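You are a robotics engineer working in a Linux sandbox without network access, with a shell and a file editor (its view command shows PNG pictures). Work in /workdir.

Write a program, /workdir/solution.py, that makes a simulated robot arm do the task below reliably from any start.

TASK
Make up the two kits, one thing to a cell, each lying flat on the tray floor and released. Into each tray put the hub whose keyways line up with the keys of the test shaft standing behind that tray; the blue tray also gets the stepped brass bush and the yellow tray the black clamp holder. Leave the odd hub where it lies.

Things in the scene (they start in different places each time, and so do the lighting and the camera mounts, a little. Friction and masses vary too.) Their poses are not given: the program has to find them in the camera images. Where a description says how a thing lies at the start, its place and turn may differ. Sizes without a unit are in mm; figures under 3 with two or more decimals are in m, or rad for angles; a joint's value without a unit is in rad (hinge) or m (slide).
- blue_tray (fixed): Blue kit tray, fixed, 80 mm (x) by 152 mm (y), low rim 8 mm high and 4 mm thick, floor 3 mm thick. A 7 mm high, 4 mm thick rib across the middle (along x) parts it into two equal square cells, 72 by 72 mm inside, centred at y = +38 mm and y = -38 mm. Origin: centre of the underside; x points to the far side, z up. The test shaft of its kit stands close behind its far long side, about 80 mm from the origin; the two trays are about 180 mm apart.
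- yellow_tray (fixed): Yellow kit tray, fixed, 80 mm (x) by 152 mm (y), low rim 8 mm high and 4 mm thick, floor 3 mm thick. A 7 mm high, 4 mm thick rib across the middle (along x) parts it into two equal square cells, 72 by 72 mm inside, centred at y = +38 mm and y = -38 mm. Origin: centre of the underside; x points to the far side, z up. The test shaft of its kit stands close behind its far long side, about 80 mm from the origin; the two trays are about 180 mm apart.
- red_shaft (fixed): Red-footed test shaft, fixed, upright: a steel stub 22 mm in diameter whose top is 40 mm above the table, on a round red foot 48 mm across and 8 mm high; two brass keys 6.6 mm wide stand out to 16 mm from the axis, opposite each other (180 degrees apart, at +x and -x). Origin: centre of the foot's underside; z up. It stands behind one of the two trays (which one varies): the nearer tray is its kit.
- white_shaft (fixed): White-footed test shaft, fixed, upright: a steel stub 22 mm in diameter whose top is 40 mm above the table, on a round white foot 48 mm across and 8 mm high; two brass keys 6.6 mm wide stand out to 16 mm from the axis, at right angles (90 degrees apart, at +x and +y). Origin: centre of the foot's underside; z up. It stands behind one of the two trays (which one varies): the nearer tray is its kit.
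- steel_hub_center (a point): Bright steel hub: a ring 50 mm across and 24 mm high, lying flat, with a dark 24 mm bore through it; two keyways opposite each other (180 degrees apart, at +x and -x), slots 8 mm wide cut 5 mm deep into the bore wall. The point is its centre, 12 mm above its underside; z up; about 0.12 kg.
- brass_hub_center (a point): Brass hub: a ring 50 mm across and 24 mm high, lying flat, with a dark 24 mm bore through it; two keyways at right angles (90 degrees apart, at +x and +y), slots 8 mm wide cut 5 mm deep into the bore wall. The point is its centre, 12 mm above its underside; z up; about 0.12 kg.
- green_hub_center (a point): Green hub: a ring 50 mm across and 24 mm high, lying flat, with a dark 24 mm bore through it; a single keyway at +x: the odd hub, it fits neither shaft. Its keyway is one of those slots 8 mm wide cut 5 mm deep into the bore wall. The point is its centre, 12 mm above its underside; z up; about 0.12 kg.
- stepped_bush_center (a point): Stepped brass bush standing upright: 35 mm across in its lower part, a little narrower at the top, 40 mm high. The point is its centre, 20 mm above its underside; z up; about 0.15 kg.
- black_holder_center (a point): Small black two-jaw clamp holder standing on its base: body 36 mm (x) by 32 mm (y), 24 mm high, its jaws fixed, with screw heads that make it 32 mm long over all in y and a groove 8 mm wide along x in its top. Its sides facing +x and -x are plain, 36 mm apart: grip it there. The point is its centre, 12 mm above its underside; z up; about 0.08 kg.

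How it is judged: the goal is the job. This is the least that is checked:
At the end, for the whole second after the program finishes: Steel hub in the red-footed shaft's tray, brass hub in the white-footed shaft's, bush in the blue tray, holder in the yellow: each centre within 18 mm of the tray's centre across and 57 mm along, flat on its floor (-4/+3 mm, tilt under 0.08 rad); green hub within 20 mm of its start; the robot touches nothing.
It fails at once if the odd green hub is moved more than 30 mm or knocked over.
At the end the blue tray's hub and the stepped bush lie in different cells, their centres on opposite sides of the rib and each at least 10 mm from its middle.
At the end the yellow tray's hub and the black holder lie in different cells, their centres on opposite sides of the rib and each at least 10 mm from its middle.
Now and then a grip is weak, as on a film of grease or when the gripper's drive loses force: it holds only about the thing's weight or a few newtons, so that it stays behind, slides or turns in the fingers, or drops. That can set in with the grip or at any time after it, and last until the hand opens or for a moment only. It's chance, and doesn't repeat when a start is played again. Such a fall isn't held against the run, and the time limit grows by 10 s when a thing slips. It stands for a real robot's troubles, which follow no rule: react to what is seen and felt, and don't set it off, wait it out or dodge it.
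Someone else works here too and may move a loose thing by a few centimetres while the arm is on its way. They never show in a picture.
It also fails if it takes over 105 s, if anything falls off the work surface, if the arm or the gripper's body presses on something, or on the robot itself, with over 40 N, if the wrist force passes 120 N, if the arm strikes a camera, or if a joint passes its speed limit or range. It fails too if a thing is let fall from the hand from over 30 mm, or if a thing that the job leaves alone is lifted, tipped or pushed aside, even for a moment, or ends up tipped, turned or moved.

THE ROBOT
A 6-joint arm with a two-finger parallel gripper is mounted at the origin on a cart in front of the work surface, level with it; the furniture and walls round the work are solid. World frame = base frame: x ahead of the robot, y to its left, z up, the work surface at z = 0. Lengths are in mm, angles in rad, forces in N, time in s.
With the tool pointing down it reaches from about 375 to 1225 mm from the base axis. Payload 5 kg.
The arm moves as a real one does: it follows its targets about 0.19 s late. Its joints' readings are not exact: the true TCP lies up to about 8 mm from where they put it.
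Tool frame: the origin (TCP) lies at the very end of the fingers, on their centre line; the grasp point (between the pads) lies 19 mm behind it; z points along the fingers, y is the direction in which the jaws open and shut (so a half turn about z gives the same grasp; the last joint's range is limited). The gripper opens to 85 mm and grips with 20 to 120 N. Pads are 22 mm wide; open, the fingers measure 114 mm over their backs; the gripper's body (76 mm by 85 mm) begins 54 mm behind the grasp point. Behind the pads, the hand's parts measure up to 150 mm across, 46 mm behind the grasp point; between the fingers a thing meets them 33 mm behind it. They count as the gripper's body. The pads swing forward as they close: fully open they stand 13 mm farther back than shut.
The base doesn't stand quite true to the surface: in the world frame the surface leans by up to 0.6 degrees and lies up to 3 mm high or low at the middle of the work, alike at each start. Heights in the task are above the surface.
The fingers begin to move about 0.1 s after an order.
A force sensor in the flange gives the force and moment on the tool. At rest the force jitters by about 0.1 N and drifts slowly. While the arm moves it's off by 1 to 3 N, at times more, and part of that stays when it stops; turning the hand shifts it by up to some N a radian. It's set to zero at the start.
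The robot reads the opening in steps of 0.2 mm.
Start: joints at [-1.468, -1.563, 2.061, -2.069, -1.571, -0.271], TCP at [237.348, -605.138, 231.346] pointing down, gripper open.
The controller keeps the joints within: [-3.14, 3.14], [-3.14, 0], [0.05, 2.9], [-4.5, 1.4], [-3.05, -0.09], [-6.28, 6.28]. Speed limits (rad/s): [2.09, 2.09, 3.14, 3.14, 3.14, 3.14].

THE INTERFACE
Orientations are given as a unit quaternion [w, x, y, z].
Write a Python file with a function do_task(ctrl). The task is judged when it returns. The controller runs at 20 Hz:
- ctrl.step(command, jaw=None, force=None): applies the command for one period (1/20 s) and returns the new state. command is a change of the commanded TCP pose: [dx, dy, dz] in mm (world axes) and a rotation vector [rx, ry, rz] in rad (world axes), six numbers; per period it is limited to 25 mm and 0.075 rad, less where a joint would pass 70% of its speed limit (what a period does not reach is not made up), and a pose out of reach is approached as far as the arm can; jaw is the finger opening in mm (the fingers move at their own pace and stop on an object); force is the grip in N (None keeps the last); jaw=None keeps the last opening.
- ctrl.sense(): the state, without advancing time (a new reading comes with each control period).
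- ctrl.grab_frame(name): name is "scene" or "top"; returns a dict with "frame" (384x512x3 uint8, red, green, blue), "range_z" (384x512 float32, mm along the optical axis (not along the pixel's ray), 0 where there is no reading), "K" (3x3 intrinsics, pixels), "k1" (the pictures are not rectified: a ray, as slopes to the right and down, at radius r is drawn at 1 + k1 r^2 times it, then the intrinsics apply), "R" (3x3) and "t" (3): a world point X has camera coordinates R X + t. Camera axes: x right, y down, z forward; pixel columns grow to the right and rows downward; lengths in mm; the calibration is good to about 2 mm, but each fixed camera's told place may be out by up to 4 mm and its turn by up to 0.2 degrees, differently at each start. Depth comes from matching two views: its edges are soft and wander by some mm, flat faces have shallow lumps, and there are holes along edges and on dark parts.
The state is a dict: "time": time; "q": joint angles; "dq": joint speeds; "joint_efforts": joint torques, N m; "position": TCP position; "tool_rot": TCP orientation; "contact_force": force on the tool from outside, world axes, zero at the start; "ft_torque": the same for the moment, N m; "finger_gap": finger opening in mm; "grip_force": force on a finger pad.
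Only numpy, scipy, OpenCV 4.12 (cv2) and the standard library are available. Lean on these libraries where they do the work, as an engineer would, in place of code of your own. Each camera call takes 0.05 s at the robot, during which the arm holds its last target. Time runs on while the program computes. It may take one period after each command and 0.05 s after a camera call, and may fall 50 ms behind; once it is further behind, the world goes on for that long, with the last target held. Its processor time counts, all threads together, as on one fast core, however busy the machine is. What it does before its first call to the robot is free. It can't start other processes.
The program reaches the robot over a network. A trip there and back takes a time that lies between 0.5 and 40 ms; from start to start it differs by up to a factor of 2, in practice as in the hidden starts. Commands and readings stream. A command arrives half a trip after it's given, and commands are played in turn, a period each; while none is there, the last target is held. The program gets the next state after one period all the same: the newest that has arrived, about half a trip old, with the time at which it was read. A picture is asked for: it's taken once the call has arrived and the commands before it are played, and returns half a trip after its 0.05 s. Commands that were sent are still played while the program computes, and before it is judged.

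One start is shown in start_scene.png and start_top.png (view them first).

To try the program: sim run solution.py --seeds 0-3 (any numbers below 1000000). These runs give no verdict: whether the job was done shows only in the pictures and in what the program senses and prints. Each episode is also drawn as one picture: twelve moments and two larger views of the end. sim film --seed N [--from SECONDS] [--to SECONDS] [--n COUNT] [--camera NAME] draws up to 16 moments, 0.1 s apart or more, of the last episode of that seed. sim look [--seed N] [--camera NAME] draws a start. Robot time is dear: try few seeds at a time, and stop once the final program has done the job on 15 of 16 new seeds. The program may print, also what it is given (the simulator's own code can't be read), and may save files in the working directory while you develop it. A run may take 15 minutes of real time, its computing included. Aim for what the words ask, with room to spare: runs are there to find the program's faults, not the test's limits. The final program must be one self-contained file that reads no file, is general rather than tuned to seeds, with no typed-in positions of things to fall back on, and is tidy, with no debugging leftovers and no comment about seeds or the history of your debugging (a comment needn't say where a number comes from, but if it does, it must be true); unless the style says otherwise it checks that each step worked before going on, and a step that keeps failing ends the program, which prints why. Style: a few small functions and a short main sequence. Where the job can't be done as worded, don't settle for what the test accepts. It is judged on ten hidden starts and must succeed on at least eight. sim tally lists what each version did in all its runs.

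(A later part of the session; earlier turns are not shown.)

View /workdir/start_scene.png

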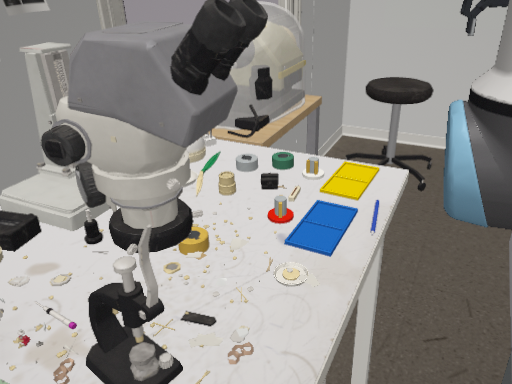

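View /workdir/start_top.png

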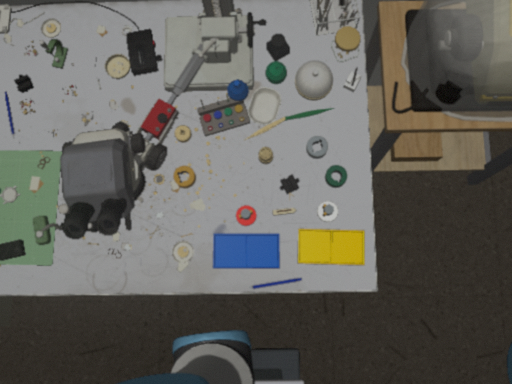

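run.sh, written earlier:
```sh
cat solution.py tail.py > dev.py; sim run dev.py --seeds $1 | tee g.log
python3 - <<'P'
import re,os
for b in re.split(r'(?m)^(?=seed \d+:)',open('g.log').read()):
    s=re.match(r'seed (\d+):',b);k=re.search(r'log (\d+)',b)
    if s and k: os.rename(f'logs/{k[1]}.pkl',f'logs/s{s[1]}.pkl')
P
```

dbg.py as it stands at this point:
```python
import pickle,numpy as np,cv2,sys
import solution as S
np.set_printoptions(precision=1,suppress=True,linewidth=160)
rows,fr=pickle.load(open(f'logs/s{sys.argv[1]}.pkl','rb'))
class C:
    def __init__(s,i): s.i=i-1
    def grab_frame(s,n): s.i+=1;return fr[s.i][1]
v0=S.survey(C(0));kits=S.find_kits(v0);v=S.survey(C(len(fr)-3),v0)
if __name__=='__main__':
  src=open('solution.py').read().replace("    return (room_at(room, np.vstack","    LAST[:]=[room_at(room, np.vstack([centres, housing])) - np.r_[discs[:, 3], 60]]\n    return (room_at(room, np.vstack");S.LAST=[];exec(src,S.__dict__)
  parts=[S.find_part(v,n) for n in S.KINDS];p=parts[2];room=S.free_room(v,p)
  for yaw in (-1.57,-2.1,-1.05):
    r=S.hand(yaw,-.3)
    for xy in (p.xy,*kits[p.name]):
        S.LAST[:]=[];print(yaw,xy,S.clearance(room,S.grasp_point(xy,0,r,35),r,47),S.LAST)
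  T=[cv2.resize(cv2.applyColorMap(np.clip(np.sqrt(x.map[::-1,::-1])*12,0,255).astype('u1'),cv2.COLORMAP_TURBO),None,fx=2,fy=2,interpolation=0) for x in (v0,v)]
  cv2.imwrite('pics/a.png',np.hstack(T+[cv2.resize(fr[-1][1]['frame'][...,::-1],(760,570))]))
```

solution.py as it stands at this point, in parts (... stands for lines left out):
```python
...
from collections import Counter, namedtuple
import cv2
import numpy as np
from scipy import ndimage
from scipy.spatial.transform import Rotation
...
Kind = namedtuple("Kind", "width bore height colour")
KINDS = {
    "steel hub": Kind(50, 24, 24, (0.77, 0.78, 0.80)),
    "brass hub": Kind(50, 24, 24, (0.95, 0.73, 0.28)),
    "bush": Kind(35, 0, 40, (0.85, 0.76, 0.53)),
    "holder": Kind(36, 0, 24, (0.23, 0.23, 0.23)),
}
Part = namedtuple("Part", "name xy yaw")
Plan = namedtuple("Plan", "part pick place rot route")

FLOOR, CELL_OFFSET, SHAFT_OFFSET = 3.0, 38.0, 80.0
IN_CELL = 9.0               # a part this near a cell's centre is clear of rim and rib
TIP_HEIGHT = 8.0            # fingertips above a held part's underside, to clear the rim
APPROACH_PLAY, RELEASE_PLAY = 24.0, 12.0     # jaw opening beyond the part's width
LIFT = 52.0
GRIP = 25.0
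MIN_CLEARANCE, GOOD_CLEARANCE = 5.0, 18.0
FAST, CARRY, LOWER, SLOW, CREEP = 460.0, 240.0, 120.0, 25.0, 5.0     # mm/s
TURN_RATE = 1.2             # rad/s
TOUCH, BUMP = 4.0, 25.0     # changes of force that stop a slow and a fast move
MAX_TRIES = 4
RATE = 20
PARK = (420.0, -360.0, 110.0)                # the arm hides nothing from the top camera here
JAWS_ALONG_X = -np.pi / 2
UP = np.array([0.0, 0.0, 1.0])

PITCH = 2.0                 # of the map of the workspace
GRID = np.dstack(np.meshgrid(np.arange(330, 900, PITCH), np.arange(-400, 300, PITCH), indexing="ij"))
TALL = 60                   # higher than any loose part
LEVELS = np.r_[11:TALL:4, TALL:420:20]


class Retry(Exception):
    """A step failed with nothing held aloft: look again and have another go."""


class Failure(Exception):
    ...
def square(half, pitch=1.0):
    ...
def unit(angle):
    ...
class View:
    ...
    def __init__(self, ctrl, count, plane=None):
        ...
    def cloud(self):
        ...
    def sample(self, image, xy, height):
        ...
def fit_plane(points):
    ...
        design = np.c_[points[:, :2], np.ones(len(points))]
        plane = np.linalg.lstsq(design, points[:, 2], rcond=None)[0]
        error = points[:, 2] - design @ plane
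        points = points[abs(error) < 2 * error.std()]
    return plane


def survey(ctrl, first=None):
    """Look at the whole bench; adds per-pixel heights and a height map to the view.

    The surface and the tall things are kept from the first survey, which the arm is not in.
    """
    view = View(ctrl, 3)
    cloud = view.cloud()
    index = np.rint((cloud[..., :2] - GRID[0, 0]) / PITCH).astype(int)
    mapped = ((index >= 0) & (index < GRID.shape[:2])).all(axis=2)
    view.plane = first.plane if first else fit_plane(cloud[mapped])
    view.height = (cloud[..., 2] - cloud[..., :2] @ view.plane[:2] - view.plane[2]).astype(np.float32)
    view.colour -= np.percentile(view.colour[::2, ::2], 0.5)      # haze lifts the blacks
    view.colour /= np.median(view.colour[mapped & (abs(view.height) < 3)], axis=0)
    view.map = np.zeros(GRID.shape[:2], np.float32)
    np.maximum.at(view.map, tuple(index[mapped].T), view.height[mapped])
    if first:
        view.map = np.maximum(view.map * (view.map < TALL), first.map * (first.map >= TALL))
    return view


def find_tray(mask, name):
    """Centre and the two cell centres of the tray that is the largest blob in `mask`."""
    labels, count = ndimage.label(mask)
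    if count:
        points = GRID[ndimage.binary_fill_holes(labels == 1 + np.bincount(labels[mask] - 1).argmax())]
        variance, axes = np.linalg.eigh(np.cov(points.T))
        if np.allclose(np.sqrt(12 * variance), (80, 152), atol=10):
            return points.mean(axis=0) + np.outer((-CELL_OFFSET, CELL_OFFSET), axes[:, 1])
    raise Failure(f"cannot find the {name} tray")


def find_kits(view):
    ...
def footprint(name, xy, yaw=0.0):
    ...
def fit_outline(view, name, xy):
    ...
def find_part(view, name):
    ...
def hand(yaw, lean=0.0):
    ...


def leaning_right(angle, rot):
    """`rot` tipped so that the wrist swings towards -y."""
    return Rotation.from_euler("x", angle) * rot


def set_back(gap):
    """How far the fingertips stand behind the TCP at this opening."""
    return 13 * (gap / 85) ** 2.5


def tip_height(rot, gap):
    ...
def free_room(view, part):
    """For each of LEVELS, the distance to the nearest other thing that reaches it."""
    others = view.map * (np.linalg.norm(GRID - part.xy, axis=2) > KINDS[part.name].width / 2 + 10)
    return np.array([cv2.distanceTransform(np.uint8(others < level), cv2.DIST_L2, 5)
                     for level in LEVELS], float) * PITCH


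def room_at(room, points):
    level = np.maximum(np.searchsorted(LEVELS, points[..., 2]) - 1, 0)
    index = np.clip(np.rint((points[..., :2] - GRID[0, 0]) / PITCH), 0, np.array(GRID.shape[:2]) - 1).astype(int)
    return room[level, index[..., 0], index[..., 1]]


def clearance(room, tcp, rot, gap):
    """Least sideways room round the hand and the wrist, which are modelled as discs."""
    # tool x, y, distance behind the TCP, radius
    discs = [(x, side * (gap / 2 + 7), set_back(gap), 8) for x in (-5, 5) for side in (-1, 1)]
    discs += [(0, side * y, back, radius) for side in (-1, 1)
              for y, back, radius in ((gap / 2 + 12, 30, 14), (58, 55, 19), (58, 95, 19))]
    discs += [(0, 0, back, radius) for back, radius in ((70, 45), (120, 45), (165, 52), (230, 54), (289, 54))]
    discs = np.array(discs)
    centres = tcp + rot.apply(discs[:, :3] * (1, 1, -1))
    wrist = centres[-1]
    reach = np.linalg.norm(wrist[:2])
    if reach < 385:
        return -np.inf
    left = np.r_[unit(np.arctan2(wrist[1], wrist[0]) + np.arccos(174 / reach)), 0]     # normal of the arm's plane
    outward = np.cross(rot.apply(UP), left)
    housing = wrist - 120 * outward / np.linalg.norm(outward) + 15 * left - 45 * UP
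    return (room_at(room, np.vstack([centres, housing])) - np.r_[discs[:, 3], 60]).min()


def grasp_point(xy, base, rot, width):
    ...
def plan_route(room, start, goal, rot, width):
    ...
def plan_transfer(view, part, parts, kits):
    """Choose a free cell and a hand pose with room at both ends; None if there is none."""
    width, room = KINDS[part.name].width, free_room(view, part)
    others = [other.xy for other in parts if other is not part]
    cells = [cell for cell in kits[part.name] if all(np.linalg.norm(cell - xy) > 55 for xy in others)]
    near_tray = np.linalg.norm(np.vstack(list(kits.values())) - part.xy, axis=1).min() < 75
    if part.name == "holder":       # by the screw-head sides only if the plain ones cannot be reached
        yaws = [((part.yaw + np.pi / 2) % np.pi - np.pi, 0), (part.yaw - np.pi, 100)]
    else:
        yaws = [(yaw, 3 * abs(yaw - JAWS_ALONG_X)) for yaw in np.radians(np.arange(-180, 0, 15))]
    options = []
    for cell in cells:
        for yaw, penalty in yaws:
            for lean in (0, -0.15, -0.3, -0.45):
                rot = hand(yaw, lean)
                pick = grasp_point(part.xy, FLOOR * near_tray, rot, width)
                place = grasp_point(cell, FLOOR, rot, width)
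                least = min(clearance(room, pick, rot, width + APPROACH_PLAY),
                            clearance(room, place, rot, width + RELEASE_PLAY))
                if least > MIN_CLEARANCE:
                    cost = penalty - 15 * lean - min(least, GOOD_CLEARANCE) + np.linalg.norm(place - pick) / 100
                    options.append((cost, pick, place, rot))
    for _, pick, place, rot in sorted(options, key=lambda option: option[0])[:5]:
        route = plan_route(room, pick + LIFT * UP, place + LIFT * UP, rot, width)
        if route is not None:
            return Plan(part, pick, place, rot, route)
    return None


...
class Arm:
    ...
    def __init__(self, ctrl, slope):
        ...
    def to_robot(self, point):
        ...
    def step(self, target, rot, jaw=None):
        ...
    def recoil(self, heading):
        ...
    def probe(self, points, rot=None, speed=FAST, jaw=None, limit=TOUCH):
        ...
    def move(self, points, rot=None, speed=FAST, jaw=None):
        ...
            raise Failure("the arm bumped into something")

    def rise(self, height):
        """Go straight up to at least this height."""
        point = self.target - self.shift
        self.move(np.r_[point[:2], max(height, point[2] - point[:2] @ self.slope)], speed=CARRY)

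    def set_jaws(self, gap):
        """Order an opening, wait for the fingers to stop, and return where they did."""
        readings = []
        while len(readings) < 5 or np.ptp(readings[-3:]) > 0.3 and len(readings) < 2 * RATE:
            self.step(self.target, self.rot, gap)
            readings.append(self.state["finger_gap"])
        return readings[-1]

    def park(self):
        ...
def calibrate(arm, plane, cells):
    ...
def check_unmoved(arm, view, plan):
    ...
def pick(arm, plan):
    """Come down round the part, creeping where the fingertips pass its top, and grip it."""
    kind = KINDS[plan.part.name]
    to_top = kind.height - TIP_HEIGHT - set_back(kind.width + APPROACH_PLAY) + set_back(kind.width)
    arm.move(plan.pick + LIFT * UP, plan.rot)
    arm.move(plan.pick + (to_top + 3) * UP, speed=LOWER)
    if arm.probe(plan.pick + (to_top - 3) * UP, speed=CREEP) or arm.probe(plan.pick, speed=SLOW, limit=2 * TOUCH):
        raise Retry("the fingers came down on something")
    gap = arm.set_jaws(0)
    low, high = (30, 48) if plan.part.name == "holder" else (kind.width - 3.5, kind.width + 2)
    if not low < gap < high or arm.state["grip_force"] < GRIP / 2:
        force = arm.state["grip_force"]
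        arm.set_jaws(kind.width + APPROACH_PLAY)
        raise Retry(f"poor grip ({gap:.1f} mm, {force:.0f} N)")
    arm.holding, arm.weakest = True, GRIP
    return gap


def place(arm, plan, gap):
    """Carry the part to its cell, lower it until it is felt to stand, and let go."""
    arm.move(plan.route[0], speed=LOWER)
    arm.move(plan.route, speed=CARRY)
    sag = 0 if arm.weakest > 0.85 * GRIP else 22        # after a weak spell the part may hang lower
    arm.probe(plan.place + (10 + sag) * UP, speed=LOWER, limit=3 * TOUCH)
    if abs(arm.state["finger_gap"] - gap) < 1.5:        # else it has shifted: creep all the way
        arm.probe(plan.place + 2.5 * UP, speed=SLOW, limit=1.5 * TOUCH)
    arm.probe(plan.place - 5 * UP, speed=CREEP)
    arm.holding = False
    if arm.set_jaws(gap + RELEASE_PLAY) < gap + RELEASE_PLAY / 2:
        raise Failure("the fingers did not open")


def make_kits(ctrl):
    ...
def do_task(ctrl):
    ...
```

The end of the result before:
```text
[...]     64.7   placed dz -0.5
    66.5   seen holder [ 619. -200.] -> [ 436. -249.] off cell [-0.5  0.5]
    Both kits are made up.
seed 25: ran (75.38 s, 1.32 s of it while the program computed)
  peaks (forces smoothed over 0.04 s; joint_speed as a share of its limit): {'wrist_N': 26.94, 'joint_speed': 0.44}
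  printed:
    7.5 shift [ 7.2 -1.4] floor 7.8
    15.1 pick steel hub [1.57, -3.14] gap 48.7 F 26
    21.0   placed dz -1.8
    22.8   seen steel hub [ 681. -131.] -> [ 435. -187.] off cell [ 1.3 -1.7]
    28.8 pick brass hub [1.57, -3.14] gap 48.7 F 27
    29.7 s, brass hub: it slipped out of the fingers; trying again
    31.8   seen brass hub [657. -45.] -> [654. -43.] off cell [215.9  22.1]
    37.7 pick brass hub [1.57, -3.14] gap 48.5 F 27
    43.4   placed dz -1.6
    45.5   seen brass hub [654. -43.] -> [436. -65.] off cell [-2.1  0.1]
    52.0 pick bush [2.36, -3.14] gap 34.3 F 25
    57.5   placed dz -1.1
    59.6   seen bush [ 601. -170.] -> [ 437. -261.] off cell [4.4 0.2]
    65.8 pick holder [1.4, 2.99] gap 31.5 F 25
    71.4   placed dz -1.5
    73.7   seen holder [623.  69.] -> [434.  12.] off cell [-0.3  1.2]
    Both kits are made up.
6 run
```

```bash
cd /workdir; cat > dbg.py <<'E'
import pickle,numpy as np,cv2,sys
import solution as S
np.set_printoptions(precision=0,suppress=True,linewidth=160)
src=open('solution.py').read().replace("    return (room_at(room, np.vstack","    LAST[:]=[room_at(room, np.vstack([centres, housing])) - np.r_[discs[:, 3], 60]]\n    return (room_at(room, np.vstack");S.LAST=[];exec(src,S.__dict__)
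T=[]
for seed,name,k in ((23,'steel hub',-3),(25,'holder',6)):
  rows,fr=pickle.load(open(f'logs/s{seed}.pkl','rb'))
  class C:
    def __init__(s,i): s.i=i-1
    def grab_frame(s,n): s.i+=1;return fr[s.i][1]
  v0=S.survey(C(0));kits=S.find_kits(v0);v=S.survey(C(k),v0)
  p=S.find_part(v,name);room=S.free_room(v,p);w=S.KINDS[name].width;print(p.xy,np.degrees(p.yaw))
  for yaw in (np.radians([-150,-120,-90,-60,-30]) if seed==23 else [(p.yaw+np.pi/2)%np.pi-np.pi]):
   for lean in (-.45,-.3,0,.3):
    r=S.hand(yaw,lean);S.LAST[:]=[];S.clearance(room,S.grasp_point(p.xy,0,r,w),r,w+24);print(round(np.degrees(yaw)),lean,S.LAST)
  T.append(np.hstack([cv2.resize(cv2.applyColorMap(np.clip(np.sqrt(v.map[::-1,::-1])*12,0,255).astype('u1'),cv2.COLORMAP_TURBO),None,fx=2,fy=2,interpolation=0),cv2.resize(fr[k][1]['frame'][80:290,110:390,::-1],(760,570))]))
cv2.imwrite('pics/a.png',np.vstack(T))
np.set_printoptions(precision=1)
r=pickle.load(open('logs/s22.pkl','rb'))[0];print(r[(r[:,0]>42)&(r[:,0]<48)][::2])
E
python3 dbg.py
```

View /workdir/pics/a.png

```text
[600. 146.] 0.0
-150 -0.45 [array([  5.,  -8.,  12.,  -8.,  12.,  22.,  37., -14., -19., -19., -14.,  -7.,  -4.,   4.,  18.,  22.])]
-150 -0.3 [array([  5.,  -8.,  12.,  -8.,  11.,  16.,  25., -14., -19., -19., -16., -13., -16.,  -8.,  -1., -11.])]
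-150 0 [array([  5.,  -8.,  12.,  -8.,   6.,   7.,   7., -14., -19., -19., -10., -10., -17., -19., -19., -60.])]
-150 0.3 [array([  5.,  -8.,  12.,  -8.,   2.,  -1.,  -6., -14., -19., -19., -27., -41., -52., -52., -30., -60.])]
-120 -0.45 [array([ -8.,  -8.,  -6.,  -8.,  -8.,   1.,  18., -14., -17.,  -3.,  -3.,  11.,  19.,  42.,  66.,  24.])]
-120 -0.3 [array([ -8.,  -8.,  -6.,  -8., -10.,  -5.,   5., -14., -19., -13.,  -8.,   0.,   2.,  17.,  32.,  -3.])]
-120 0 [array([ -8.,  -8.,  -6.,  -8., -14., -13., -13., -14., -19., -19., -10., -10., -17., -19., -19., -60.])]
-120 0.3 [array([ -8.,  -8.,  -6.,  -8., -12., -17., -17., -14., -19., -19., -27., -41., -50., -52., -52., -60.])]
-90 -0.45 [array([ -8.,   2.,  -6.,  10., -12., -19.,  -7.,   8.,  15.,  31., -16.,  -7.,   2.,  51.,  79.,  31.])]
-90 -0.3 [array([ -8.,   0.,  -6.,  10., -14., -17., -17.,   6.,   9.,  21., -16., -15., -15.,  22.,  49.,  -1.])]
-90 0 [array([ -8.,   0.,  -8.,  12., -12., -17., -17.,   0.,  -5.,  -5., -10., -10., -17., -19., -19., -60.])]
-90 0.3 [array([ -8.,   2.,  -8.,  12., -14., -17., -19.,  -6., -19., -19., -27., -41., -52., -54., -54., -60.])]
-60 -0.45 [array([ -8.,  24.,  -8.,  32., -12., -19., -17.,  32.,  41.,  53., -31., -25., -19.,  32.,  60.,  22.])]
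-60 -0.3 [array([ -8.,  24.,  -8.,  32., -12., -17., -19.,  30.,  35.,  45., -24., -32., -33.,   5.,  46., -11.])]
-60 0 [array([ -8.,  24.,  -8.,  32., -12., -19., -19.,  24.,  25.,  25., -10., -10., -17., -19., -19., -60.])]
-60 0.3 [array([ -8.,  24.,  -8.,  32., -14., -19., -19.,  20.,  13.,   3., -27., -41., -52., -54., -54., -54.])]
-30 -0.45 [array([ -8.,  44.,  -8.,  42., -12., -19., -17.,  36.,  36.,  32., -35., -45., -38.,   8.,  38.,  -8.])]
-30 -0.3 [array([ -8.,  44.,  -8.,  42., -14., -19., -19.,  39.,  38.,  35., -27., -41., -52., -17.,  25., -32.])]
-30 0 [array([ -8.,  44.,  -8.,  42., -14., -19., -19.,  42.,  45.,  45., -10., -10., -17., -19., -19., -60.])]
-30 0.3 [array([ -8.,  44.,  -8.,  42., -14., -17., -19.,  41.,  39.,  33., -27., -41., -52., -54., -54., -27.])]
[623.  69.] 80.0
-10 -0.45 [array([ 11.,  60.,  10.,  53.,   2., -15.,  -6.,  85.,  97., 100.,  16.,  22.,  10.,  72.,  97.,  15.])]
-10 -0.3 [array([ 11.,  60.,  12.,  53.,   0., -17., -13.,  86.,  96.,  97.,  13.,  17.,  18.,  55.,  91.,  11.])]
-10 0 [array([ 11.,  58.,  12.,  52.,   0., -19., -19.,  85.,  97.,  97.,  13.,  13.,   6.,  32.,  51.,  -4.])]
-10 0.3 [array([ 11.,  58.,  12.,  53.,  -1., -19., -15.,  86.,  97.,  97.,  12.,  16.,  12.,  28.,  24.,  -9.])]
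[[  42.   699.8 -140.5   10.7    1.3    1.1    1.1   40.9    0. ]
 [  42.1  699.9 -140.5   10.8   -0.1    2.3    3.3   34.3   25.3]
 [  42.2  699.9 -140.5   10.8    0.     2.1    2.9   34.3   25.3]
 [  42.3  699.9 -140.5   10.8    0.7    1.7   -0.1   34.3   25.1]
 [  42.4  699.6 -140.3   11.9   -0.2    1.6   -2.3   34.3   25.1]
 [  42.5  699.5 -140.3   16.4   -0.1    2.6   -2.    34.3   25.1]
 [  42.6  699.5 -140.3   24.5   -0.2    1.6   -1.6   34.3   25.1]
 [  42.7  699.7 -140.4   34.8   -0.9    1.6   -1.4   34.3   25.1]
 [  42.8  699.8 -140.4   45.4   -0.     2.3   -0.3   34.3   25.1]
 [  42.9  699.9 -140.4   54.1   -0.1    1.2   -1.3   34.3   25. ]
 [  43.   699.9 -140.4   59.2    0.4    2.5   -0.5   34.6   11.6]
 [  43.1  699.8 -140.4   61.3    0.3    1.9   -2.3   34.1   30.7]
 [  43.2  699.6 -140.4   62.     0.4    1.    -2.1   34.1   30.7]
 [  43.3  698.6 -140.2   62.3    0.5    1.3   -1.5   34.1   30.7]
 [  43.4  694.5 -139.4   62.4    0.5    1.3   -1.5   34.1   30.7]
 [  43.5  685.2 -137.5   62.7    1.9    1.9   -1.2   34.1   30.7]
 [  43.6  670.  -134.3   63.1    1.     2.2   -1.6   34.1   30.7]
 [  43.7  650.5 -130.    63.5    0.4    1.    -1.1   34.1   30.7]
 [  43.8  629.  -124.7   63.9   -0.3    0.    -1.2   34.1   30.7]
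 [  43.9  606.8 -118.5   64.3    2.2    0.8   -2.2   34.1   30.7]
 [  44.   584.6 -111.4   64.8   -0.3    0.5   -2.6   34.1   30.7]
 [  44.1  562.8 -102.9   65.2    1.1    1.3   -2.3   34.1   30.7]
 [  44.2  542.   -92.2   65.6   -1.     2.    -1.2   34.1   30.7]
 [  44.3  523.1  -78.7   66.    -0.6    0.8   -1.6   34.1   30.7]
 [  44.4  506.8  -62.3   66.2   -0.2    1.8   -2.8   34.1   30.7]
 [  44.5  492.2  -44.3   66.4   -0.4    1.2   -0.8   34.1   30.7]
 [  44.6  478.   -27.    66.5   -0.6    2.5   -3.2   34.1   30.7]
 [  44.7  464.9  -12.7   66.5    0.8    1.5   -1.4   34.1   30.7]
 [  44.8  454.9   -3.    66.5   -1.4    2.1   -1.1   34.1   30.7]
 [  44.9  449.2    2.2   66.5   -0.5    2.5   -1.4   34.1   30.7]
 [  45.   446.6    4.5   66.4   -0.5    2.3   -1.5   34.1   30.7]
 [  45.1  445.6    5.4   66.3    0.3    2.4   -1.1   34.1   30.7]
 [  45.2  445.3    5.7   65.2    0.4    2.    -1.    34.1   30.7]
 [  45.3  445.2    5.8   61.3   -0.7    3.1    0.    34.1   30.7]
 [  45.4  445.1    5.8   55.4   -0.1    1.3   -1.2   34.1   30.7]
 [  45.5  445.     5.9   50.5   -0.7    1.6   -1.8   34.1   30.7]
 [  45.6  444.9    5.9   48.    -0.7    2.1   -1.8   34.1   30.7]
 [  45.7  445.     5.9   46.9   -0.6    1.9   -1.3   34.1   30.7]
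 [  45.8  445.     5.9   45.9   -0.7    2.3   -1.3   34.1   30.7]
 [  45.9  445.     5.9   44.1   -0.2    2.    -1.1   34.1   30.7]
 [  46.   445.     5.9   41.8   -0.5    1.5   -1.5   34.1   30.7]
 [  46.1  445.     5.9   39.5   -0.1    2.6   -1.3   34.1   30.7]
 [  46.2  445.     5.9   37.     0.     2.2   -0.7   34.1   30.7]
 [  46.3  445.     5.9   34.6    0.     2.4   -1.3   34.1   30.7]
 [  46.4  445.     5.9   32.1   -0.1    1.5   -0.9   34.1   30.7]
 [  46.5  445.     5.9   29.7   -0.2    1.8   -1.    34.1   30.7]
 [  46.6  445.     5.9   27.2    0.2    2.1   -1.3   34.1   30.7]
 [  46.7  445.     5.9   24.8   -0.3    1.6   -1.    34.1   30.7]
 [  46.8  445.     5.9   22.3   -0.3    1.3   -1.1   34.1   30.7]
 [  46.9  445.5    5.6   20.3   -9.2    3.    39.3   34.1   34.6]
 [  47.   447.1    5.1   20.2   -3.3    5.    32.6   34.1   34.2]
 [  47.1  445.9    5.5   21.1   -0.8    2.    -1.4   34.1   30.9]
 [  47.2  445.6    5.6   21.    -1.1    0.8    2.7   34.1   31.1]
 [  47.3  445.7    5.5   20.9   -2.     1.8    7.1   34.1   31.6]
 [  47.4  445.8    5.5   21.     0.5    2.3    0.1   34.1   31.1]
 [  47.5  446.     5.4   22.2    0.5    1.4   -1.4   34.1   30.9]
 [  47.6  445.9    5.5   21.8    0.     1.4   -1.2   34.1   30.9]
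 [  47.7  445.7    5.5   21.3   -0.2    1.3   -1.7   34.1   30.9]
 [  47.8  445.8    5.5   21.2    0.1    1.3   -0.1   44.7    0. ]
 [  47.9  445.8    5.5   21.2   -0.2    1.5   -0.5   46.3    0. ]]
```

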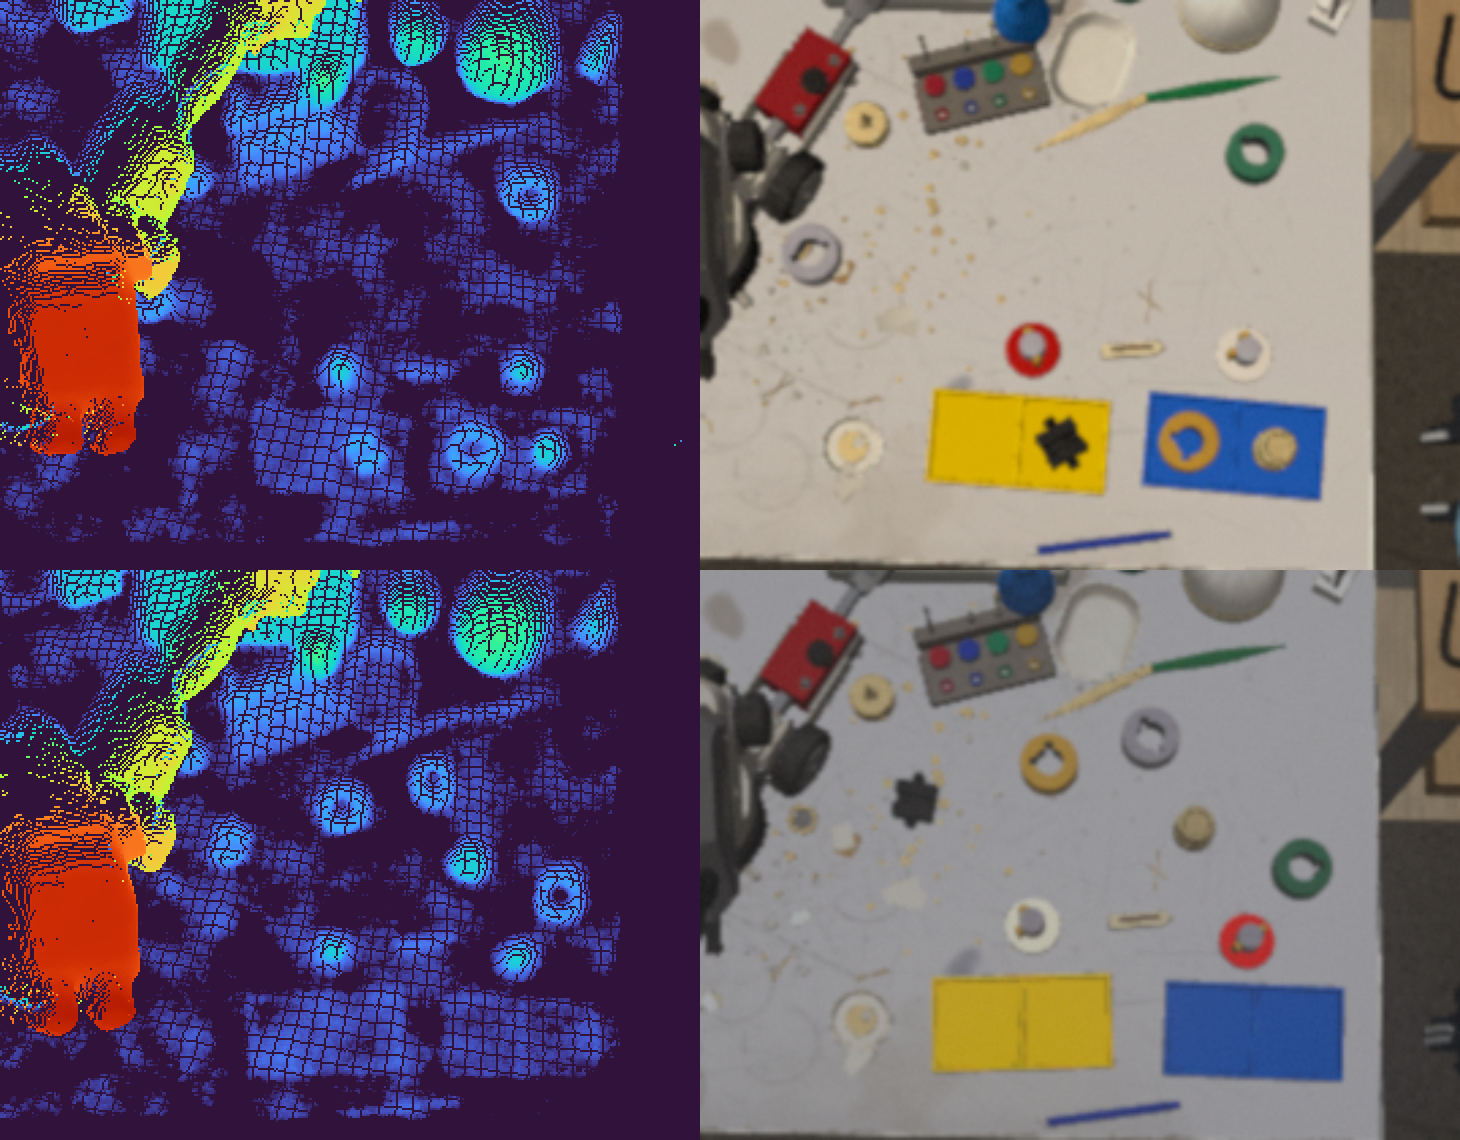

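```bash
cd /workdir; python3 - <<'E'
t=open('solution.py').read()
def rep(a,b):
    global t
    assert t.count(a)==1,a
    t=t.replace(a,b)
a=t.index("def survey");b=t.index("def find_tray")
t=t[:a]+'''def survey(ctrl, first=None):
    """Look at the whole bench; adds each pixel's height and the blocked space to the view.

    The surface and the tall things are kept from the first survey, which the arm is not in.
    """
    view = View(ctrl, 3)
    cloud = view.cloud()
    mapped = ((cloud[..., :2] > GRID[0, 0]) & (cloud[..., :2] < GRID[-1, -1])).all(axis=2)
    view.plane = first.plane if first else fit_plane(cloud[mapped])
    view.height = (cloud[..., 2] - cloud[..., :2] @ view.plane[:2] - view.plane[2]).astype(np.float32)
    view.colour -= np.percentile(view.colour[::2, ::2], 0.5)      # haze lifts the blacks
    view.colour /= np.median(view.colour[mapped & (abs(view.height) < 3)], axis=0)
    if first:
        view.height = np.where(view.height < TALL, view.height, first.height)
    # whatever lies behind a seen surface counts as solid
    view.blocked = np.array([first.blocked[i] if first and level >= TALL else
                             view.sample(view.height, GRID, level) > level for i, level in enumerate(LEVELS)])
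    return view


'''+t[b:]
a=t.index("    others = view.map");b=t.index("def room_at")
t=t[:a]+'''    own = np.linalg.norm(GRID - part.xy, axis=2) < KINDS[part.name].width / 2 + 12
    return PITCH * np.array([cv2.distanceTransform(np.uint8(~blocked | own & (level < TALL)), cv2.DIST_L2, 5)
                             for level, blocked in zip(LEVELS, view.blocked)], float)


'''+t[b:]
rep("np.r_[11:TALL:4, TALL:420:20]","np.r_[11:TALL:5, TALL:420:20]")
rep("""    return (room_at(room, np.vstack([centres, housing])) - np.r_[discs[:, 3], 60]).min()
""","""    centres, radii = np.vstack([centres, housing]), np.r_[discs[:, 3], 60]
    low_edges = centres - np.outer(radii * np.linalg.norm(rot.apply(UP)[:2]), UP)
    return (room_at(room, np.array([centres, low_edges])) - radii).min()
""")
rep("for lean in (0, -0.15, -0.3, -0.45):","for lean in LEANS:")
rep("LIFT = 52.0\n","LIFT = 52.0\nLEANS = (0, -0.15, -0.3, -0.45, -0.6, -0.75)     # the wrist swings towards -y\n")
rep("""                least = min(clearance(room, pick, rot, width + APPROACH_PLAY),
""","""                least = min(clearance(room, pick, rot, width + APPROACH_PLAY),
                            clearance(room, pick + LIFT * UP, rot, width + APPROACH_PLAY),
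""")
a=t.index("    sag = 0 if");b=t.index("    arm.probe(plan.place - 5")
t=t[:a]+'''    firm = arm.weakest > 0.85 * GRIP and abs(arm.state["finger_gap"] - gap) < 1.5
    height, speed = (10, SLOW) if firm else (30, 2 * CREEP)      # a part that has slid hangs lower
    arm.probe(plan.place + height * UP, speed=LOWER, limit=3 * TOUCH)
    arm.probe(plan.place + 2.5 * UP, speed=speed, limit=1.5 * TOUCH)
'''+t[b:]
open('solution.py','w').write(t)
E
cat > dbg.py <<'E'
import pickle,numpy as np,cv2,sys,time
import solution as S
np.set_printoptions(precision=0,suppress=True,linewidth=160)
def views(seed,k):
  rows,fr=pickle.load(open(f'logs/s{seed}.pkl','rb'))
  class C:
    def __init__(s,i): s.i=i-1
    def grab_frame(s,n): s.i+=1;return fr[s.i][1]
  v0=S.survey(C(0));return S.find_kits(v0),S.survey(C(k),v0)
def desc(pl): return ' --- ' if not pl else '%4d/%.2f'%(round(np.degrees(np.arctan2(*pl.rot.apply([0,1,0])[1::-1])))%180,np.arccos(min(1,-pl.rot.as_matrix()[2,2])))
if __name__=='__main__':
  for seed in (0,2,7,8,20,21,22,23,24,25):
    t=time.process_time();kits,v=views(seed,6);t1=time.process_time()
    parts=[S.find_part(v,n) for n in S.KINDS];t2=time.process_time()
    print(seed,[(p.xy.astype(int).tolist(),desc(S.plan_transfer(v,p,parts,kits))) for p in parts],round(np.degrees(parts[3].yaw)),round((t1-t)/2,2),round(t2-t1,2),round((time.process_time()-t2)/4,2))
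  kits,v=views(24,-3);kits={k:c+(0,0) for k,c in kits.items()}
  v0k,v1=views(24,6);v.blocked[:10,:85]=v1.blocked[:10,:85]
  for name,yaw in(('steel hub',0),('bush',0),('holder',1.57),('holder',1.0),('holder',2.1)):
    print(name,yaw)
    for x in (680,650,620,590,560):
      print(x,*[desc(S.plan_transfer(v,p:=S.Part(name,np.array([x,y],float),yaw),[p],kits)).ljust(9) for y in (150,135,120,105,90,70,50)])
E
python3 dbg.py
```

```text
0 [([696, -148], '   0/0.00'), ([598, -278], '   0/0.00'), ([661, 78], ' 165/0.15'), ([598, -94], '  72/0.00')] 72 0.36 0.36 0.12
2 [([643, -47], '   0/0.00'), ([588, 103], '   0/0.30'), ([682, -200], '   0/0.00'), ([589, -249], '  76/0.00')] 76 0.33 0.38 0.12
7 [([587, -254], '   0/0.00'), ([595, -141], '   0/0.00'), ([667, -194], ' 135/0.00'), ([607, 101], ' 168/0.45')] 168 0.35 0.37 0.11
8 [([572, 82], '   0/0.15'), ([680, -162], '   0/0.00'), ([586, -187], ' 150/0.00'), ([588, -270], ' 176/0.00')] 176 0.33 0.29 0.1
20 [([572, -114], '   0/0.00'), ([648, -54], '   0/0.00'), ([588, -284], '  45/0.00'), ([622, 29], '  60/0.00')] 60 0.35 0.35 0.11
21 [([648, -41], '   0/0.00'), ([672, -178], '   0/0.00'), ([601, -243], '  30/0.00'), ([599, 32], ' 124/0.00')] 124 0.37 0.51 0.17
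22 [([590, 63], '   0/0.15'), ([600, -41], '  30/0.00'), ([696, -140], '   0/0.00'), ([583, -208], '  96/0.00')] 96 0.34 0.37 0.1
23 [([600, 146], ' --- '), ([587, -169], '   0/0.00'), ([596, -3], '   0/0.00'), ([683, -113], ' 120/0.00')] 120 0.31 0.36 0.12
24 [([598, 105], '   0/0.45'), ([650, -80], '   0/0.00'), ([613, -264], '   0/0.00'), ([619, -200], ' 172/0.00')] 172 0.33 0.39 0.11
25 [([681, -131], '   0/0.00'), ([657, -45], '   0/0.00'), ([601, -170], '   0/0.00'), ([623, 69], ' 170/0.15')] 80 0.32 0.36 0.13
steel hub 0
680  ---       ---       ---       150/0.60  150/0.45  150/0.15  150/0.00
650  ---       ---       ---       150/0.60  150/0.30    0/0.15   15/0.00
620  ---       ---       165/0.75    0/0.60    0/0.30   15/0.15   45/0.00
590  150/0.75  150/0.75  165/0.60  165/0.30    0/0.15    0/0.15   30/0.00
560  150/0.60  150/0.30  150/0.15    0/0.15    0/0.15    0/0.00    0/0.00
bush 0
680  ---       ---       ---       ---       150/0.30  165/0.15  150/0.00
650  ---       ---       ---       150/0.75  150/0.30    0/0.15   30/0.00
620  ---       ---       165/0.75    0/0.60    0/0.30   15/0.15   45/0.00
590  150/0.75  150/0.75  165/0.60  165/0.30    0/0.15    0/0.15   15/0.00
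560  150/0.60  150/0.30  150/0.15    0/0.15    0/0.15    0/0.00    0/0.00
holder 1.57
680  ---       ---       ---       ---       ---         0/0.15  ---     
650  ---       ---       ---       ---         0/0.15    0/0.15    0/0.75
620  ---       ---         0/0.75    0/0.60    0/0.30    0/0.15   90/0.00
590  ---       ---         0/0.60    0/0.45    0/0.15   90/0.00   90/0.00
560  ---         0/0.75    0/0.30    0/0.15    0/0.15   90/0.00   90/0.00
holder 1.0
680  ---       ---       ---       ---       147/0.45  147/0.15  147/0.00
650  ---       ---       ---       147/0.60  147/0.45   57/0.75  ---     
620  ---       ---       147/0.75  147/0.60  147/0.30   57/0.45   57/0.00
590  147/0.75  147/0.75  147/0.45  147/0.30  147/0.15   57/0.75   57/0.00
560  147/0.60  147/0.30  147/0.15  147/0.15  147/0.15   57/0.00   57/0.00
holder 2.1
680  ---       ---       ---       ---       ---       120/0.60  ---     
650  ---       ---       ---       ---       120/0.60   30/0.15   30/0.00
620  ---       ---       ---       120/0.60  120/0.30   30/0.15   30/0.00
590  ---       120/0.75  120/0.60  120/0.30  120/0.15  120/0.15  120/0.00
560  ---       ---       120/0.30  120/0.15  120/0.15  120/0.00  120/0.00
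```

```bash
cd /workdir; cat > dbg2.py <<'E'
from dbg import *
src=open('solution.py').read().replace("    return (room_at(room, np.array","    LAST[:]=[(room_at(room, np.array([centres, low_edges])) - radii).min(0)]\n    return (room_at(room, np.array");S.LAST=[];exec(src,S.__dict__)
kits,v=views(23,6);p=S.find_part(v,'steel hub');room=S.free_room(v,p)
for yaw in (-135,-120,-105):
  for lean in (-.6,-.75):
    for up in (0,52):
      r=S.hand(np.radians(yaw),lean);S.clearance(room,S.grasp_point(p.xy,0,r,50)+up*S.UP,r,74);print(yaw,lean,up,S.LAST[0])
T=[v.blocked[i] for i in (0,3,10)]
kits,v=views(24,-3);p=S.Part('holder',np.array([650.,50]),1.57);room=S.free_room(v,p)
for yaw in (0,-90):
  for lean in (0,-.15,-.3):
      r=S.hand(np.radians(yaw),lean);S.clearance(room,S.grasp_point(p.xy,0,r,36),r,60);print(yaw,lean,S.LAST[0])
T+=[v.blocked[i] for i in (0,1,10)]
T=[cv2.resize(np.uint8(t[::-1,::-1])*200,None,fx=1.6,fy=1.6,interpolation=0) for t in T]
cv2.imwrite('pics/a.png',np.vstack([np.hstack(T[:3]),np.hstack(T[3:])]))
E
python3 dbg2.py
```

View /workdir/pics/a.png

```text
-135 -0.6 0 [20.  6. 29. 10. 28. 34. 49.  4.  1. 19. 11. 29. 36. 60. 81. 99.]
-135 -0.6 52 [12. -1. 20.  7. 18. 25. 39. -1. -4. 11. -4. 19. 37. 52. 72. 89.]
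-135 -0.75 0 [ 20.   6.  29.  10.  31.  40.  60.   6.   8.  31.  17.  43.  59.  87. 110. 134.]
-135 -0.75 52 [ 12.  -1.  20.   7.  20.  29.  53.  -1.   1.  25.   7.  32.  51.  76. 104. 119.]
-120 -0.6 0 [  9.  12.  18.  20.  16.  24.  39.  17.  20.  36.   9.  27.  36.  68. 100.  94.]
-120 -0.6 52 [ 1.  8. 10. 15.  6. 16. 31. 10. 15. 31. -5. 17. 34. 74. 94. 78.]
-120 -0.75 0 [  9.  12.  16.  18.  20.  29.  50.  21.  25.  47.  15.  38.  58.  95. 132. 126.]
-120 -0.75 52 [  1.   8.   8.  13.   8.  21.  43.  12.  20.  46.   5.  30.  53.  96. 127. 114.]
-105 -0.6 0 [ -4.  22.   5.  30.   5.   9.  27.  29.  36.  55.   4.  21.  30.  60. 115.  80.]
-105 -0.6 52 [ -8.  16.  -4.  24.  -6.   1.  19.  22.  31.  51.  -9.  11.  27.  81. 114.  67.]
-105 -0.75 0 [ -2.  22.   5.  30.   8.  14.  36.  33.  41.  63.  11.  33.  51.  86. 126. 109.]
-105 -0.75 52 [ -8.  16.  -4.  24.  -4.   5.  29.  24.  35.  62.   2.  26.  47.  87. 148.  95.]
0 0 [ 48.  -8.  40.  -8.  42.  17.  10. 110. 133. 126.  49.  42.  33.  58.  78.  28.]
0 -0.15 [ 50.  -8.  40.  -8.  42.  17.  13. 106. 133. 126.  49.  43.  37.  64.  88.  23.]
0 -0.3 [ 50.  -8.  40.  -8.  42.  17.  16. 110. 126. 120.  50.  38.  24.  76.  92.  14.]
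-90 0 [12. 36.  2. 27. 78. 61. 55. 86. 88. 77. 49. 42. 33. 58. 78. 28.]
-90 -0.15 [ 12.  36.   3.  28.  80.  66.  67.  80.  93.  88.  57.  58.  57.  90. 120.  62.]
-90 -0.3 [ 12.  36.   3.  28.  83.  73.  81.  78. 101. 102.  67.  74.  79. 124. 140.  96.]
```

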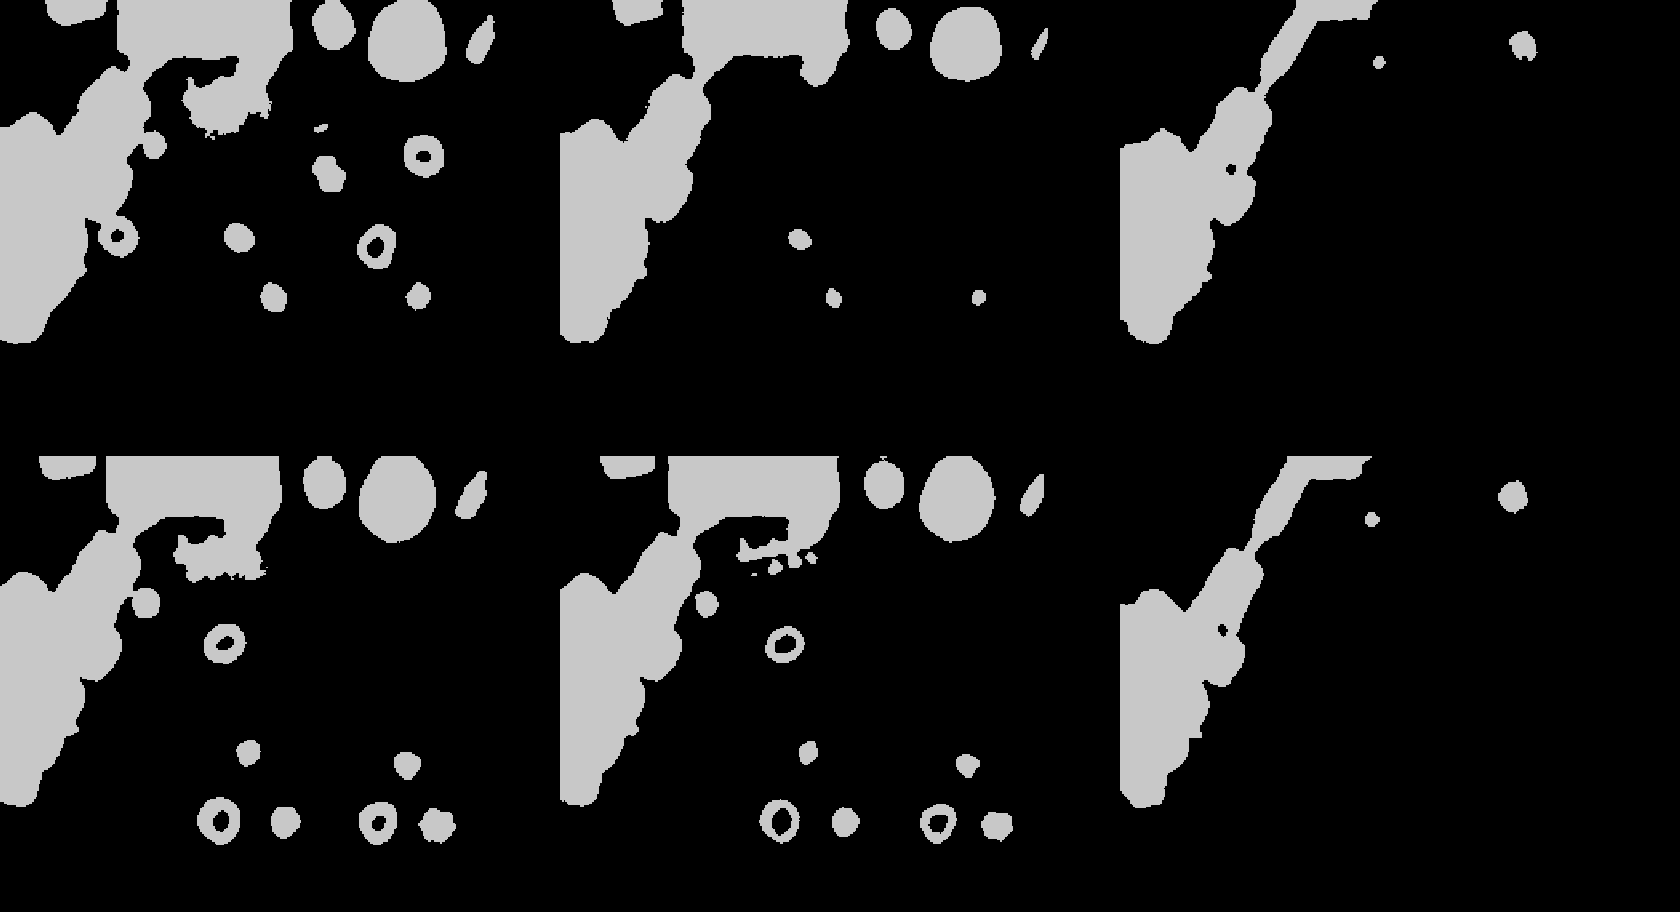

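```bash
cd /workdir; python3 - <<'E'
t=open('solution.py').read()
def rep(a,b,n=1):
    global t
    assert t.count(a)==n,a
    t=t.replace(a,b)
rep("def set_back(gap):",'''def way_up(rot):
    """The hand's way in and out, per mm of height: slanted with its lean, to pass under overhangs."""
    return UP - rot.apply(UP) * (0.8, 0.8, 0)


def set_back(gap):''')
rep("clearance(room, pick + LIFT * UP, rot","clearance(room, pick + LIFT * way_up(rot), rot")
rep("plan_route(room, pick + LIFT * UP,","plan_route(room, pick + LIFT * way_up(rot),")
a=t.index('        """Go straight up');b=t.index("    def set_jaws")
t=t[:a]+'''        """Withdraw to at least this height."""
        point = self.target - self.shift
        point[2] -= point[:2] @ self.slope
        self.move(point + max(height - point[2], 0) * way_up(self.rot), speed=CARRY)

'''+t[b:]
rep("""    kind = KINDS[plan.part.name]
    to_top""","""    kind, up = KINDS[plan.part.name], way_up(plan.rot)
    to_top""")
rep("arm.move(plan.pick + LIFT * UP, plan.rot)","arm.move(plan.route[0], plan.rot)")
rep("(to_top + 3) * UP","(to_top + 3) * up");rep("(to_top - 3) * UP","(to_top - 3) * up")
open('solution.py','w').write(t)
E
python3 dbg.py | head -10; bash run.sh 22,23,26,27 2>&1 | grep -v -e drawn -e '    log'
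```

```text
0 [([696, -148], '   0/0.00'), ([598, -278], '   0/0.00'), ([661, 78], ' 150/0.15'), ([598, -94], '  72/0.00')] 72 0.33 0.38 0.12
2 [([643, -47], '   0/0.00'), ([588, 103], ' 150/0.15'), ([682, -200], '   0/0.00'), ([589, -249], '  76/0.00')] 76 0.34 0.36 0.11
7 [([587, -254], '   0/0.00'), ([595, -141], '   0/0.00'), ([667, -194], ' 135/0.00'), ([607, 101], ' 168/0.30')] 168 0.32 0.38 0.14
8 [([572, 82], '   0/0.15'), ([680, -162], '   0/0.00'), ([586, -187], ' 150/0.00'), ([588, -270], ' 176/0.00')] 176 0.34 0.38 0.13
20 [([572, -114], '   0/0.00'), ([648, -54], '   0/0.00'), ([588, -284], '  45/0.00'), ([622, 29], '  60/0.00')] 60 0.33 0.39 0.13
21 [([648, -41], '   0/0.00'), ([672, -178], '   0/0.00'), ([601, -243], '  30/0.00'), ([599, 32], ' 124/0.00')] 124 0.36 0.45 0.13
22 [([590, 63], '   0/0.15'), ([600, -41], '  30/0.00'), ([696, -140], '   0/0.00'), ([583, -208], '  96/0.00')] 96 0.35 0.41 0.13
23 [([600, 146], ' 150/0.60'), ([587, -169], '   0/0.00'), ([596, -3], '   0/0.00'), ([683, -113], ' 120/0.00')] 120 0.34 0.36 0.12
24 [([598, 105], '   0/0.30'), ([650, -80], '   0/0.00'), ([613, -264], '   0/0.00'), ([619, -200], ' 172/0.00')] 172 0.29 0.3 0.08
25 [([681, -131], '   0/0.00'), ([657, -45], '   0/0.00'), ([601, -170], '   0/0.00'), ([623, 69], ' 170/0.15')] 80 0.31 0.39 0.12
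seed 22: ran (66.65 s, 1.58 s of it while the program computed)
  peaks (forces smoothed over 0.04 s; joint_speed as a share of its limit): {'wrist_N': 25.53, 'joint_speed': 0.48}
  printed:
    7.4 shift [ 3.8 -0.4] floor 7.3
    14.8 pick steel hub [1.57, 2.99] gap 48.5 F 26
    20.8   placed dz -0.4
    22.6   seen steel hub [590.  63.] -> [ 437. -180.] off cell [-0.8  4.2]
    28.6 pick brass hub [2.09, -3.14] gap 49.4 F 25
    33.8   placed dz -0.1
    35.8   seen brass hub [600. -41.] -> [442. -71.] off cell [-1.  -1.3]
    42.4 pick bush [1.31, -3.14] gap 34.3 F 25
    48.2   placed dz -0.4
    50.5   seen bush [ 696. -140.] -> [438.   6.] off cell [-3.4 -0.3]
    57.0 pick holder [0.1, -3.14] gap 35.3 F 25
    62.2   placed dz -0.1
    64.9   seen holder [ 583. -208.] -> [ 443. -258.] off cell [1.2 2.1]
    Both kits are made up.
seed 23: ran (66.18 s, 1.68 s of it while the program computed)
  peaks (forces smoothed over 0.04 s; joint_speed as a share of its limit): {'wrist_N': 24.96, 'joint_speed': 0.57}; upsets: ['steel_hub was moved 27 mm at 2.1 s']
  printed:
    7.7 shift [ 2.8 -0.4] floor 7.8
    15.7 pick steel hub [1.05, 2.54] gap 48.5 F 25
    21.1   placed dz -0.6
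    23.3   seen steel hub [600. 146.] -> [453.  11.] off cell [2.2 6.1]
    29.2 pick brass hub [1.57, -3.14] gap 49.6 F 25
    34.3   placed dz -0.1
    36.1   seen brass hub [ 587. -169.] -> [ 451. -176.] off cell [-0.5  1.3]
    42.8 pick bush [1.57, -3.14] gap 34.3 F 25
    48.4   placed dz 0.0
    50.1   seen bush [596.  -3.] -> [ 446. -248.] off cell [-0.5  5.1]
    56.4 pick holder [0.52, -3.14] gap 35.3 F 25
    62.1   placed dz -1.1
    64.4   seen holder [ 683. -113.] -> [447. -69.] off cell [0.1 2. ]
    Both kits are made up.
seed 26: ran (67.09 s, 1.54 s of it while the program computed)
  peaks (forces smoothed over 0.04 s; joint_speed as a share of its limit): {'wrist_N': 26.31, 'joint_speed': 0.54}
  printed:
    7.8 shift [ 6.8 -7.4] floor 7.8
    15.3 pick steel hub [1.05, -3.14] gap 48.7 F 27
    21.1   placed dz -1.4
    23.1   seen steel hub [ 674. -177.] -> [445. -66.] off cell [-1.8  1.1]
    29.1 pick brass hub [1.57, -3.14] gap 49.4 F 25
    34.4   placed dz -0.4
    36.3   seen brass hub [614. -86.] -> [ 439. -175.] off cell [-0.5  1. ]
    42.6 pick bush [1.05, -3.14] gap 34.3 F 25
    49.6   placed dz 4.6
    51.5   seen bush [ 588. -194.] -> [ 441. -249.] off cell [-0.7  3. ]
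    57.8 pick holder [1.12, 2.69] gap 31.3 F 26
    63.1   placed dz -0.6
    65.4   seen holder [577. 138.] -> [451.  11.] off cell [0.2 2.2]
    Both kits are made up.
seed 27: ran (66.72 s, 1.38 s of it while the program computed)
  peaks (forces smoothed over 0.04 s; joint_speed as a share of its limit): {'wrist_N': 26.35, 'joint_speed': 0.51}; upsets: ['steel_hub was moved 32 mm at 1.6 s']
  printed:
    7.5 shift [-1.  -3.9] floor 7.3
    14.5 pick steel hub [1.57, -3.14] gap 49.6 F 25
    20.0   placed dz 0.1
    22.1   seen steel hub [ 648. -219.] -> [456. -65.] off cell [-1.7 -4.3]
    28.3 pick brass hub [1.57, 2.99] gap 48.5 F 26
    34.3   placed dz -0.8
    36.2   seen brass hub [586.  91.] -> [ 453. -176.] off cell [-1.4  3.4]
    42.6 pick bush [1.57, -3.14] gap 34.3 F 25
    48.0   placed dz -0.3
    50.3   seen bush [ 608. -136.] -> [457.  13.] off cell [-3.4 -2.2]
    56.7 pick holder [0.31, -3.14] gap 35.3 F 26
    62.5   placed dz -0.8
    65.0   seen holder [666. -51.] -> [ 452. -253.] off cell [1.3 2.3]
    Both kits are made up.
4 run
```

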